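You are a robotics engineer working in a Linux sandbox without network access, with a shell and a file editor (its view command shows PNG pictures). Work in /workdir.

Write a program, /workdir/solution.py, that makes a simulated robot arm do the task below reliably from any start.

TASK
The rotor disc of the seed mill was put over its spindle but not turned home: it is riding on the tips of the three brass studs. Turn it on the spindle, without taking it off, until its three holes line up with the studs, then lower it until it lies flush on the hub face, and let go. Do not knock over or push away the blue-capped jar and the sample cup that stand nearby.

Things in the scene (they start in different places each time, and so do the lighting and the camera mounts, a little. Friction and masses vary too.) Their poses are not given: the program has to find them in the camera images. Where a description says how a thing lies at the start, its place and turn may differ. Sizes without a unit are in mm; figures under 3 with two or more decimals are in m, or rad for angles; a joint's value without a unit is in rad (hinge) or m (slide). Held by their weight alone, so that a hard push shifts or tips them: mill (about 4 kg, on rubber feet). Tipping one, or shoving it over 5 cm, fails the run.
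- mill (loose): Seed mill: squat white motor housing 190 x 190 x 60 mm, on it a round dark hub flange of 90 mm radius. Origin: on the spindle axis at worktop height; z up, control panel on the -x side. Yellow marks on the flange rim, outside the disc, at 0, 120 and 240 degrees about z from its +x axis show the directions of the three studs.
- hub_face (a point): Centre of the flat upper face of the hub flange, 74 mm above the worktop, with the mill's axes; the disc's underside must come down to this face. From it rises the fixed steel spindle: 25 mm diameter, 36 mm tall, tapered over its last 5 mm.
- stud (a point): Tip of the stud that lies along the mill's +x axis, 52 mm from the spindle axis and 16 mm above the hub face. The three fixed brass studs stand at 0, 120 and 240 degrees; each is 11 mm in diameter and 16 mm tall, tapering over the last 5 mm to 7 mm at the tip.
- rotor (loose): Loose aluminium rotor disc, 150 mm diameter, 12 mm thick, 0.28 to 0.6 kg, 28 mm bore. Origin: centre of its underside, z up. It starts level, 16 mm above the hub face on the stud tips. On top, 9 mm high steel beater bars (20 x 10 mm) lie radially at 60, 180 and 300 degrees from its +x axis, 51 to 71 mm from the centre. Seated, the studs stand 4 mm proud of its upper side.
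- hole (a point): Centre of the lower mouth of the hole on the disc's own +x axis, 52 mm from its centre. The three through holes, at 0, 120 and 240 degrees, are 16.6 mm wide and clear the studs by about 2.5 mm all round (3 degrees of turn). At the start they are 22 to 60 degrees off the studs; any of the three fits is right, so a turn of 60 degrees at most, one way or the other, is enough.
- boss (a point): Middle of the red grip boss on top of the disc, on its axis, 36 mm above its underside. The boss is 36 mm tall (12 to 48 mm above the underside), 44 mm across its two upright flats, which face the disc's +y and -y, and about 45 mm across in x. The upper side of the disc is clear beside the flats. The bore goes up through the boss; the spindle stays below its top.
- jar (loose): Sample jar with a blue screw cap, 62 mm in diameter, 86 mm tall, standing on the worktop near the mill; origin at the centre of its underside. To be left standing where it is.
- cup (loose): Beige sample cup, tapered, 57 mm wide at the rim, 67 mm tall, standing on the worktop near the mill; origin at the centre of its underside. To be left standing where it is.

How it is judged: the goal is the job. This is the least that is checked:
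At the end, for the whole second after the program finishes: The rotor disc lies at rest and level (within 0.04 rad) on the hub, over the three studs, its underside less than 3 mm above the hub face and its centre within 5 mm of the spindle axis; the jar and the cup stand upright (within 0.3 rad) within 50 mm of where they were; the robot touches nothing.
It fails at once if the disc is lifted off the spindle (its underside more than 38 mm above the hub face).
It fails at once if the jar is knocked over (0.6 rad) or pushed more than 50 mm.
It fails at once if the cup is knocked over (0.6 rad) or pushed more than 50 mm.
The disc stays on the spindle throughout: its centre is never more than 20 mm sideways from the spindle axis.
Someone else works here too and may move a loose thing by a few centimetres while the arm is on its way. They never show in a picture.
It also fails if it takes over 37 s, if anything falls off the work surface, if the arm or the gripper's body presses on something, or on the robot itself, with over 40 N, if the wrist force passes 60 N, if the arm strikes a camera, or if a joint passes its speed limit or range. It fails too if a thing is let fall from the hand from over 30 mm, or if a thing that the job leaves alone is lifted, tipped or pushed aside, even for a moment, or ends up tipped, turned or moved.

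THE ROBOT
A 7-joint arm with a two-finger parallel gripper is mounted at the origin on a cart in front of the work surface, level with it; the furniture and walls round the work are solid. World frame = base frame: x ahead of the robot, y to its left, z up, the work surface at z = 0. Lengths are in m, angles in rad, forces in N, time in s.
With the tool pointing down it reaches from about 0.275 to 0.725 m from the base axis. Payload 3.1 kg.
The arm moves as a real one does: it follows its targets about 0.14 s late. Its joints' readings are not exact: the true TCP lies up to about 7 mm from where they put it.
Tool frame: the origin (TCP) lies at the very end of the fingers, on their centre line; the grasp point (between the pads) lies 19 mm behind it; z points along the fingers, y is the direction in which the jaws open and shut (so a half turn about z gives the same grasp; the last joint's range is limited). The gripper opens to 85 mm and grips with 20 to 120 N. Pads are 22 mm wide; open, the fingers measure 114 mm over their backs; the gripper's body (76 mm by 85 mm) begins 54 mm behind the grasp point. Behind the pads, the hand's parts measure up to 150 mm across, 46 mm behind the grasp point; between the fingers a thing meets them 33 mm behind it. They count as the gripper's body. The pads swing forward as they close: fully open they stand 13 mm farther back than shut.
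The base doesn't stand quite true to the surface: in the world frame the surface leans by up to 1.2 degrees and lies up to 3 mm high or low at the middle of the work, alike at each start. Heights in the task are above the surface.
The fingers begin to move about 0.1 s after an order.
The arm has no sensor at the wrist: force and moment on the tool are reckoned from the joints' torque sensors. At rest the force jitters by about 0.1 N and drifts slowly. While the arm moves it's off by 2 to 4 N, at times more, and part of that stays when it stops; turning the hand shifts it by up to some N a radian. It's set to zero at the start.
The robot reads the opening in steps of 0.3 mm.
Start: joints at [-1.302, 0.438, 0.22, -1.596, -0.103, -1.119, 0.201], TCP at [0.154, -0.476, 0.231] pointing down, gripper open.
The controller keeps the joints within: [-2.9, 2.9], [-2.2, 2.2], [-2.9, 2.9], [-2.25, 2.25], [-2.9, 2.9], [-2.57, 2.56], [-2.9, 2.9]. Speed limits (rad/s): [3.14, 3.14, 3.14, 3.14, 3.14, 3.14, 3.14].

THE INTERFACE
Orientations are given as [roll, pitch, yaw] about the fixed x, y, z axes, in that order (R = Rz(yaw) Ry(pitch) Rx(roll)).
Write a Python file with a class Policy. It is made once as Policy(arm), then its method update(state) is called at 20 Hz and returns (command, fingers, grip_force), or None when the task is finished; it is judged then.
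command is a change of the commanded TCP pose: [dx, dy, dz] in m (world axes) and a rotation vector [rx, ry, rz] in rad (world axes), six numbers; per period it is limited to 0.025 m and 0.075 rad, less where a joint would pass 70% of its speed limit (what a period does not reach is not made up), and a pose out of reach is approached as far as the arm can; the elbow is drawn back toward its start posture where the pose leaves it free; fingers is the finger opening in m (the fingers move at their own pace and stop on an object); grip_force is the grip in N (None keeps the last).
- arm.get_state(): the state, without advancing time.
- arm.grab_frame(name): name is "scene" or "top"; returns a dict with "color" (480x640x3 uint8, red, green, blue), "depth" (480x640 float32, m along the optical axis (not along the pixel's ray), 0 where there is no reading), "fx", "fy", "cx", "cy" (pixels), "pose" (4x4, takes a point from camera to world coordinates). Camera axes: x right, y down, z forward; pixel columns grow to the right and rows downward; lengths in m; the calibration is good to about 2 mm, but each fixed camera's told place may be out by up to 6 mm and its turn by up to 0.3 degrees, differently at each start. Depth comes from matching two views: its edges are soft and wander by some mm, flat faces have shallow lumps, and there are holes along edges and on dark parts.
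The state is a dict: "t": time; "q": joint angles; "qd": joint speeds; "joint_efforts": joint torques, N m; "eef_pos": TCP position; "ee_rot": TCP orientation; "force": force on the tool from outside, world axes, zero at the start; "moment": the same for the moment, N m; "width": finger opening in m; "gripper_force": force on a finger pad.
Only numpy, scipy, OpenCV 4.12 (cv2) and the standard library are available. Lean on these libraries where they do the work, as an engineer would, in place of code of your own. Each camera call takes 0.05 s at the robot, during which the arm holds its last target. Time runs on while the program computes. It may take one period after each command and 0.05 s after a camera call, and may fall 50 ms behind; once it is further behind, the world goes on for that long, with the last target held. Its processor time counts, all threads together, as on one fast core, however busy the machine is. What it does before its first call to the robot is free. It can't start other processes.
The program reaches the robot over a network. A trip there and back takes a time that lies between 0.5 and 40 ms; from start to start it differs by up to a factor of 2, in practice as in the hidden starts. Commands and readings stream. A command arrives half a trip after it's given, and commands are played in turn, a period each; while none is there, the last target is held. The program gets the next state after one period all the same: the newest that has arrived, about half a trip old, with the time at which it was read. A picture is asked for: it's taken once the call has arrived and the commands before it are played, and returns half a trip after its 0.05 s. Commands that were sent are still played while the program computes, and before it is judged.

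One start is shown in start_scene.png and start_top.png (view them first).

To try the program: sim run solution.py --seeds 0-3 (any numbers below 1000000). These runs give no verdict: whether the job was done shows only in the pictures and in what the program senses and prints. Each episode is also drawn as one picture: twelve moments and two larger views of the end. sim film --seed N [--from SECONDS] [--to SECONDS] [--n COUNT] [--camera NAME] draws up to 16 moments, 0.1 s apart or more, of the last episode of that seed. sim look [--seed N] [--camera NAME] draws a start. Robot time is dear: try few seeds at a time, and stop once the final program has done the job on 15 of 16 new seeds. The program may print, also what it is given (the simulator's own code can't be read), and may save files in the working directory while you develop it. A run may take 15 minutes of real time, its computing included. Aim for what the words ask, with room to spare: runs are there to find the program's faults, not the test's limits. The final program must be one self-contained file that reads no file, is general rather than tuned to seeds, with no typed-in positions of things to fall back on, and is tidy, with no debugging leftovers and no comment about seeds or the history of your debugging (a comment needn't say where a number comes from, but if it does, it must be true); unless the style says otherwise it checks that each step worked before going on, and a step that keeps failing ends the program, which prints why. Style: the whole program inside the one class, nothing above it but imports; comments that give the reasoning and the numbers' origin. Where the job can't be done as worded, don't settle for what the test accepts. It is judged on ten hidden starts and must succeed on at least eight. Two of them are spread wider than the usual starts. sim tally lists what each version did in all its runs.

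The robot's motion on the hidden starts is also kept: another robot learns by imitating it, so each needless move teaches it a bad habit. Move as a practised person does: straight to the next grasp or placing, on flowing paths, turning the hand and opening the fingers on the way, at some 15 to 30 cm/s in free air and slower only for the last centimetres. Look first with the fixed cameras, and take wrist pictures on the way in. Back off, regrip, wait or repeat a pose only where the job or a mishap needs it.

View /workdir/start_scene.png

View /workdir/start_top.png

```bash
cd /workdir; ls -la; sim --help; sim run --help; sim look --help; python3 -c "import matplotlib; print('mpl')"; nproc
```

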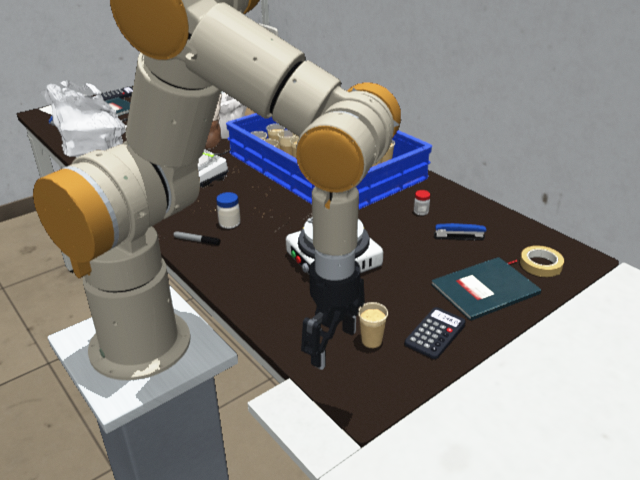

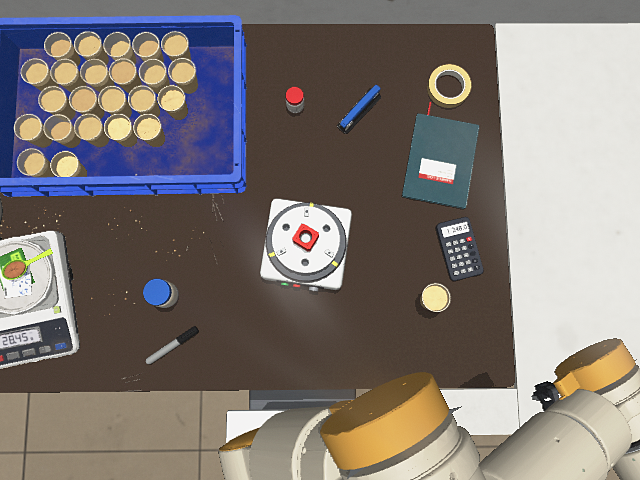

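```text
total 860
drwxr-xr-x  3 agent agent   4096 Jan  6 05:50 .
drwxr-xr-x 23 root  root    4096 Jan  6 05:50 ..
drwxr-xr-x  2 agent agent   4096 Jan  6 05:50 pics
-rw-r--r--  1 agent agent 406047 Jan  1  1970 start_scene.png
-rw-r--r--  1 agent agent 454989 Jan  1  1970 start_top.png
usage: sim [-h] {run,look,film,tally} ...

positional arguments:
  {run,look,film,tally}

options:
  -h, --help            show this help message and exit
usage: sim run [-h] [--seeds SEEDS] [--film] program

positional arguments:
  program

options:
  -h, --help     show this help message and exit
  --seeds SEEDS
  --film
usage: sim look [-h] [--seed SEED] [--camera CAMERA]

options:
  -h, --help       show this help message and exit
  --seed SEED
  --camera CAMERA
4
Traceback (most recent call last):
  File "<string>", line 1, in <module>
    import matplotlib; print('mpl')
    ^^^^^^^^^^^^^^^^^
ModuleNotFoundError: No module named 'matplotlib'
```

```bash
cd /workdir; mkdir -p data; cat > cap.py <<'E'
import numpy as np, pickle, time, os
class Policy:
    def __init__(s, arm):
        s.arm=arm
        d={'top':arm.grab_frame('top'),'top2':arm.grab_frame('top'),'scene':arm.grab_frame('scene'),'state':arm.get_state()}
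        n=len(os.listdir('/workdir/data'))
        pickle.dump(d,open(f'/workdir/data/{n}_{int(time.time()*1000)%100000}.pkl','wb'))
        print(d['state']); print(d['top']['pose'],d['top']['fx'],d['scene']['pose'],d['scene']['fx'])
    def update(s,st): return None
E
sim run cap.py --seeds 0-5; ls data pics; sim tally
```

```text
seed 0: ran (1.57 s)
  peaks (forces smoothed over 0.04 s; joint_speed as a share of its limit): {'wrist_N': 0.24, 'joint_speed': 0.0}
  printed:
    {'t': 0.25, 'q': array([-1.30160321,  0.43792116,  0.22058165, -1.60171218, -0.10168529,
           -1.11940076,  0.20129887]), 'qd': array([ 2.19541195e-03, -1.50642450e-04,  2.30047578e-03,  8.25429523e-05,
            4.95565021e-04,  3.41112533e-04, -2.60989450e-04]), 'joint_efforts': array([-6.30482037e-01, -8.80276154e+01, -3.69319400e+00,  2.09239619e+01,
           -1.84496938e+00, -1.94455359e-01, -2.26468594e-02]), 'eef_pos': array([ 0.15345678, -0.47269266,  0.22939378]), 'ee_rot': array([-3.14110262,  0.0061854 , -1.25712326]), 'force': array([-0.26428645, -0.52682938, -0.09812772]), 'moment': array([-0.05294607,  0.01686884, -0.01321531]), 'gripper_force': 0.0, 'width': 0.085316}
    [[ 2.61378633e-03 -9.86511869e-01  1.63668876e-01  3.11851110e-01]
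     [-9.99996353e-01 -2.46716454e-03  1.09910752e-03 -3.29504479e-02]
     [-6.80484563e-04 -1.63671152e-01 -9.86514719e-01  1.39961595e+00]
     [ 0.00000000e+00  0.00000000e+00  0.00000000e+00  1.00000000e+00]] 593.9947642020985 [[ 0.77088843 -0.35633579  0.52797333 -0.3196605 ]
     [-0.63660403 -0.40290353  0.65757437 -1.08334099]
     [-0.02159496 -0.84302642 -0.53743847  0.93810498]
     [ 0.          0.          0.          1.        ]] 622.2881879546567
seed 1: ran (1.56 s)
  peaks (forces smoothed over 0.04 s; joint_speed as a share of its limit): {'wrist_N': 0.24, 'joint_speed': 0.0}
  printed:
    {'t': 0.2417, 'q': array([-1.30161997,  0.43792078,  0.22057211, -1.60171573, -0.10169131,
           -1.11940389,  0.20129759]), 'qd': array([ 1.79829264e-03,  1.29772464e-04,  1.64353502e-03, -4.71872465e-04,
            1.19346205e-03,  3.80525017e-04,  7.85293061e-05]), 'joint_efforts': array([-5.48667096e-01, -8.81144303e+01, -3.62889881e+00,  2.11306606e+01,
           -1.89522693e+00, -6.68476644e-02, -2.60225778e-02]), 'eef_pos': array([ 0.1534411 , -0.4726943 ,  0.22939373]), 'ee_rot': array([-3.14111314,  0.00619068, -1.25714447]), 'force': array([-0.36615488, -0.0089001 , -0.08547372]), 'moment': array([ 0.01311883,  0.01597612, -0.01842465]), 'gripper_force': 0.0, 'width': 0.085316}
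    [[-1.91906387e-02 -9.90055387e-01  1.39363016e-01  3.11674690e-01]
     [-9.99815206e-01  1.88459670e-02 -3.79255003e-03 -4.36282569e-02]
     [ 1.12840378e-03 -1.39410044e-01 -9.90234097e-01  1.39509973e+00]
     [ 0.00000000e+00  0.00000000e+00  0.00000000e+00  1.00000000e+00]] 593.9947642020985 [[ 0.77612047 -0.33507182  0.53419462 -0.30351865]
     [-0.63057498 -0.41709291  0.65452937 -1.06496405]
     [ 0.00349444 -0.84484341 -0.53500225  0.94099635]
     [ 0.          0.          0.          1.        ]] 622.2881879546567
seed 2: ran (1.54 s)
  peaks (forces smoothed over 0.04 s; joint_speed as a share of its limit): {'wrist_N': 0.24, 'joint_speed': 0.0}
  printed:
    {'t': 0.225, 'q': array([-1.30164254,  0.43792609,  0.22055372, -1.60171169, -0.10170076,
           -1.11940934,  0.20130384]), 'qd': array([ 0.00028158,  0.00040681,  0.00115724, -0.00045409, -0.00015599,
            0.00073862,  0.00090621]), 'joint_efforts': array([-6.04565203e-01, -8.81050281e+01, -3.70373678e+00,  2.09977255e+01,
           -1.84932982e+00, -1.49984455e-01,  3.65824907e-02]), 'eef_pos': array([ 0.15341815, -0.47269989,  0.22939367]), 'ee_rot': array([-3.1411295 ,  0.006196  , -1.25718623]), 'force': array([-0.50035714, -0.57257151, -0.30996419]), 'moment': array([ 0.02583513, -0.00152768,  0.04134483]), 'gripper_force': 0.0, 'width': 0.085316}
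    [[-0.02905969 -0.98675565  0.15958953  0.29764373]
     [-0.99952409  0.03033859  0.00558252 -0.05123461]
     [-0.0103503  -0.15935135 -0.98716767  1.42380117]
     [ 0.          0.          0.          1.        ]] 593.9947642020985 [[ 0.77984562 -0.33171558  0.53085364 -0.3244156 ]
     [-0.62589597 -0.42641412  0.65301243 -1.0836653 ]
     [ 0.00974909 -0.84150803 -0.54015663  0.9466467 ]
     [ 0.          0.          0.          1.        ]] 622.2881879546567
seed 3: ran (1.56 s)
  peaks (forces smoothed over 0.04 s; joint_speed as a share of its limit): {'wrist_N': 0.24, 'joint_speed': 0.0}
  printed:
    {'t': 0.2417, 'q': array([-1.30161994,  0.43792443,  0.22057099, -1.60171643, -0.10169168,
           -1.11940211,  0.20129889]), 'qd': array([ 2.54853056e-03,  1.68913991e-04,  2.27394624e-03, -6.19733584e-05,
            7.53778742e-04,  5.42030814e-04, -6.90404107e-04]), 'joint_efforts': array([-2.48008170e-01, -8.80861231e+01, -3.31461568e+00,  2.12192062e+01,
           -1.79862744e+00,  3.95911165e-02, -4.93548990e-02]), 'eef_pos': array([ 0.15344049, -0.47269418,  0.22939178]), 'ee_rot': array([-3.14111354,  0.00619323, -1.25714652]), 'force': array([-1.16728947,  0.05354163, -0.05423376]), 'moment': array([ 0.00059108,  0.06447811, -0.03790734]), 'gripper_force': 0.0, 'width': 0.085316}
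    [[-0.01234091 -0.98911593  0.14661985  0.31294669]
     [-0.99989666  0.01328857  0.00548561 -0.05164651]
     [-0.00737427 -0.146537   -0.9891777   1.41887762]
     [ 0.          0.          0.          1.        ]] 593.9947642020985 [[ 0.79428738 -0.30608698  0.52480312 -0.31490818]
     [-0.60681813 -0.44185583  0.66070809 -1.07200147]
     [ 0.02965318 -0.84325215 -0.53669964  0.95104414]
     [ 0.          0.          0.          1.        ]] 622.2881879546567
seed 4: ran (1.53 s)
  peaks (forces smoothed over 0.04 s; joint_speed as a share of its limit): {'wrist_N': 0.24, 'joint_speed': 0.0}
  printed:
    {'t': 0.225, 'q': array([-1.3016429 ,  0.43791967,  0.22055607, -1.6017142 , -0.1016998 ,
           -1.11940937,  0.20129986]), 'qd': array([ 0.00122372, -0.00051343, -0.00015506, -0.00072916,  0.00024536,
            0.0008169 ,  0.00052214]), 'joint_efforts': array([-7.75052036e-01, -8.78535351e+01, -3.86847900e+00,  2.08109138e+01,
           -1.90443413e+00, -2.62216980e-01,  4.15087261e-04]), 'eef_pos': array([ 0.15341916, -0.47269934,  0.22939596]), 'ee_rot': array([-3.14112832,  0.00619222, -1.25718066]), 'force': array([ 0.21268425, -0.39164094,  0.27851219]), 'moment': array([-0.05222632, -0.0230212 ,  0.00099612]), 'gripper_force': 0.0, 'width': 0.085316}
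    [[-3.26736982e-02 -9.85672580e-01  1.65475059e-01  3.13900467e-01]
     [-9.99465770e-01  3.20939763e-02 -6.17670412e-03 -4.54118904e-02]
     [ 7.77455249e-04 -1.65588473e-01 -9.86194632e-01  1.39171562e+00]
     [ 0.00000000e+00  0.00000000e+00  0.00000000e+00  1.00000000e+00]] 593.9947642020985 [[ 0.77752775 -0.34248162  0.52740585 -0.30854121]
     [-0.62877291 -0.43641793  0.6435713  -1.06122455]
     [ 0.00975803 -0.83201306 -0.55467021  0.96261035]
     [ 0.          0.          0.          1.        ]] 622.2881879546567
seed 5: ran (1.57 s)
  peaks (forces smoothed over 0.04 s; joint_speed as a share of its limit): {'wrist_N': 0.24, 'joint_speed': 0.0}
  printed:
    {'t': 0.25, 'q': array([-1.30161147,  0.43792798,  0.22058237, -1.60171799, -0.10168617,
           -1.11940239,  0.20129984]), 'qd': array([ 0.00263466, -0.00042095,  0.0024557 , -0.00062744,  0.00155607,
            0.00104413, -0.00032206]), 'joint_efforts': array([-4.89757070e-01, -8.79258770e+01, -3.55044736e+00,  2.09008848e+01,
           -1.75865982e+00, -1.91363515e-01, -2.34001526e-02]), 'eef_pos': array([ 0.15345131, -0.47269001,  0.22938873]), 'ee_rot': array([-3.14110402,  0.00619936, -1.25713092]), 'force': array([-0.35730716, -0.6259584 , -0.09493158]), 'moment': array([-0.11124503,  0.07176296, -0.00925333]), 'gripper_force': 0.0, 'width': 0.085316}
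    [[-1.96938338e-02 -9.85065709e-01  1.71048829e-01  2.88005263e-01]
     [-9.99803998e-01  1.97507125e-02 -1.36934109e-03 -4.53122381e-02]
     [-2.02944528e-03 -1.71042270e-01 -9.85261601e-01  1.42145341e+00]
     [ 0.00000000e+00  0.00000000e+00  0.00000000e+00  1.00000000e+00]] 593.9947642020985 [[ 0.76748772 -0.34081848  0.54295982 -0.31277187]
     [-0.64103988 -0.40072324  0.65459052 -1.05568502]
     [-0.00551992 -0.85044909 -0.52602841  0.9395231 ]
     [ 0.          0.          0.          1.        ]] 622.2881879546567
6 run
data:
0_48591.pkl
1_48609.pkl
2_48635.pkl
3_48691.pkl
4_59557.pkl
5_59678.pkl

pics:
version 1, cap.py: 6 runs, on seeds 0-5; peak wrist force 0 N, highest fall 0 mm, largest shift of a thing to be left alone 0 mm
The program as it stands hasn't run.
```

```bash
cd /workdir; cat > v.py <<'E'
import pickle,glob,cv2,numpy as np
rows=[];full=[]
for f in sorted(glob.glob('data/*.pkl')):
    d=pickle.load(open(f,'rb'));t=d['top'];c=t['color']
    r=(c[...,0].astype(int)-c[...,1:].max(2)>80).astype(np.uint8)
    n,l,s,ce=cv2.connectedComponentsWithStats(r)
    k=min(range(1,n),key=lambda i:np.hypot(*(ce[i]-[320,240]))+1000*(s[i,4]<150))
    u,v=ce[k].astype(int)
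    a=cv2.resize(c[v-60:v+60,u-60:u+60,::-1],None,fx=4,fy=4,interpolation=cv2.INTER_CUBIC)
    D=t['depth'];vv,uu=np.mgrid[:480,:640]
    P=np.stack([(uu-t['cx'])/t['fx']*D,(vv-t['cy'])/t['fy']*D,D],-1)@t['pose'][:3,:3].T+t['pose'][:3,3]
    z=P[v-60:v+60,u-60:u+60,2]
    b=cv2.applyColorMap(np.clip(z/0.15*255,0,255).astype(np.uint8),cv2.COLORMAP_TURBO);b[D[v-60:v+60,u-60:u+60]==0]=0
    rows.append(np.vstack([a,cv2.resize(b,None,fx=4,fy=4,interpolation=0)]));full.append(c[...,::-1])
    print(t['cx'],t['cy'],P[v,u], np.abs(c.astype(int)-d['top2']['color']).mean())
cv2.imwrite('a.png',np.hstack(rows[:3]));cv2.imwrite('b.png',np.hstack(rows[3:6]))
cv2.imwrite('c.png',np.vstack([np.hstack(full[:3]),np.hstack(full[3:6])]))
E
python3 v.py
```

View /workdir/a.png

View /workdir/b.png

View /workdir/c.png

```text
323.62056080298237 246.42962031473945 [ 0.53169933 -0.19972882  0.10971223] 1.2594129774305556
323.62056080298237 246.42962031473945 [ 0.44964224 -0.18920093  0.11477421] 1.3029134114583334
323.62056080298237 246.42962031473945 [ 0.53594923 -0.02607686  0.1105109 ] 1.2944900173611111
323.62056080298237 246.42962031473945 [ 0.43816322 -0.08861858  0.10881055] 1.2936263020833334
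323.62056080298237 246.42962031473945 [ 0.44716816 -0.02663402  0.10997503] 1.2343359375
323.62056080298237 246.42962031473945 [ 0.59480843 -0.12935045  0.10917734] 1.2403157552083333
```

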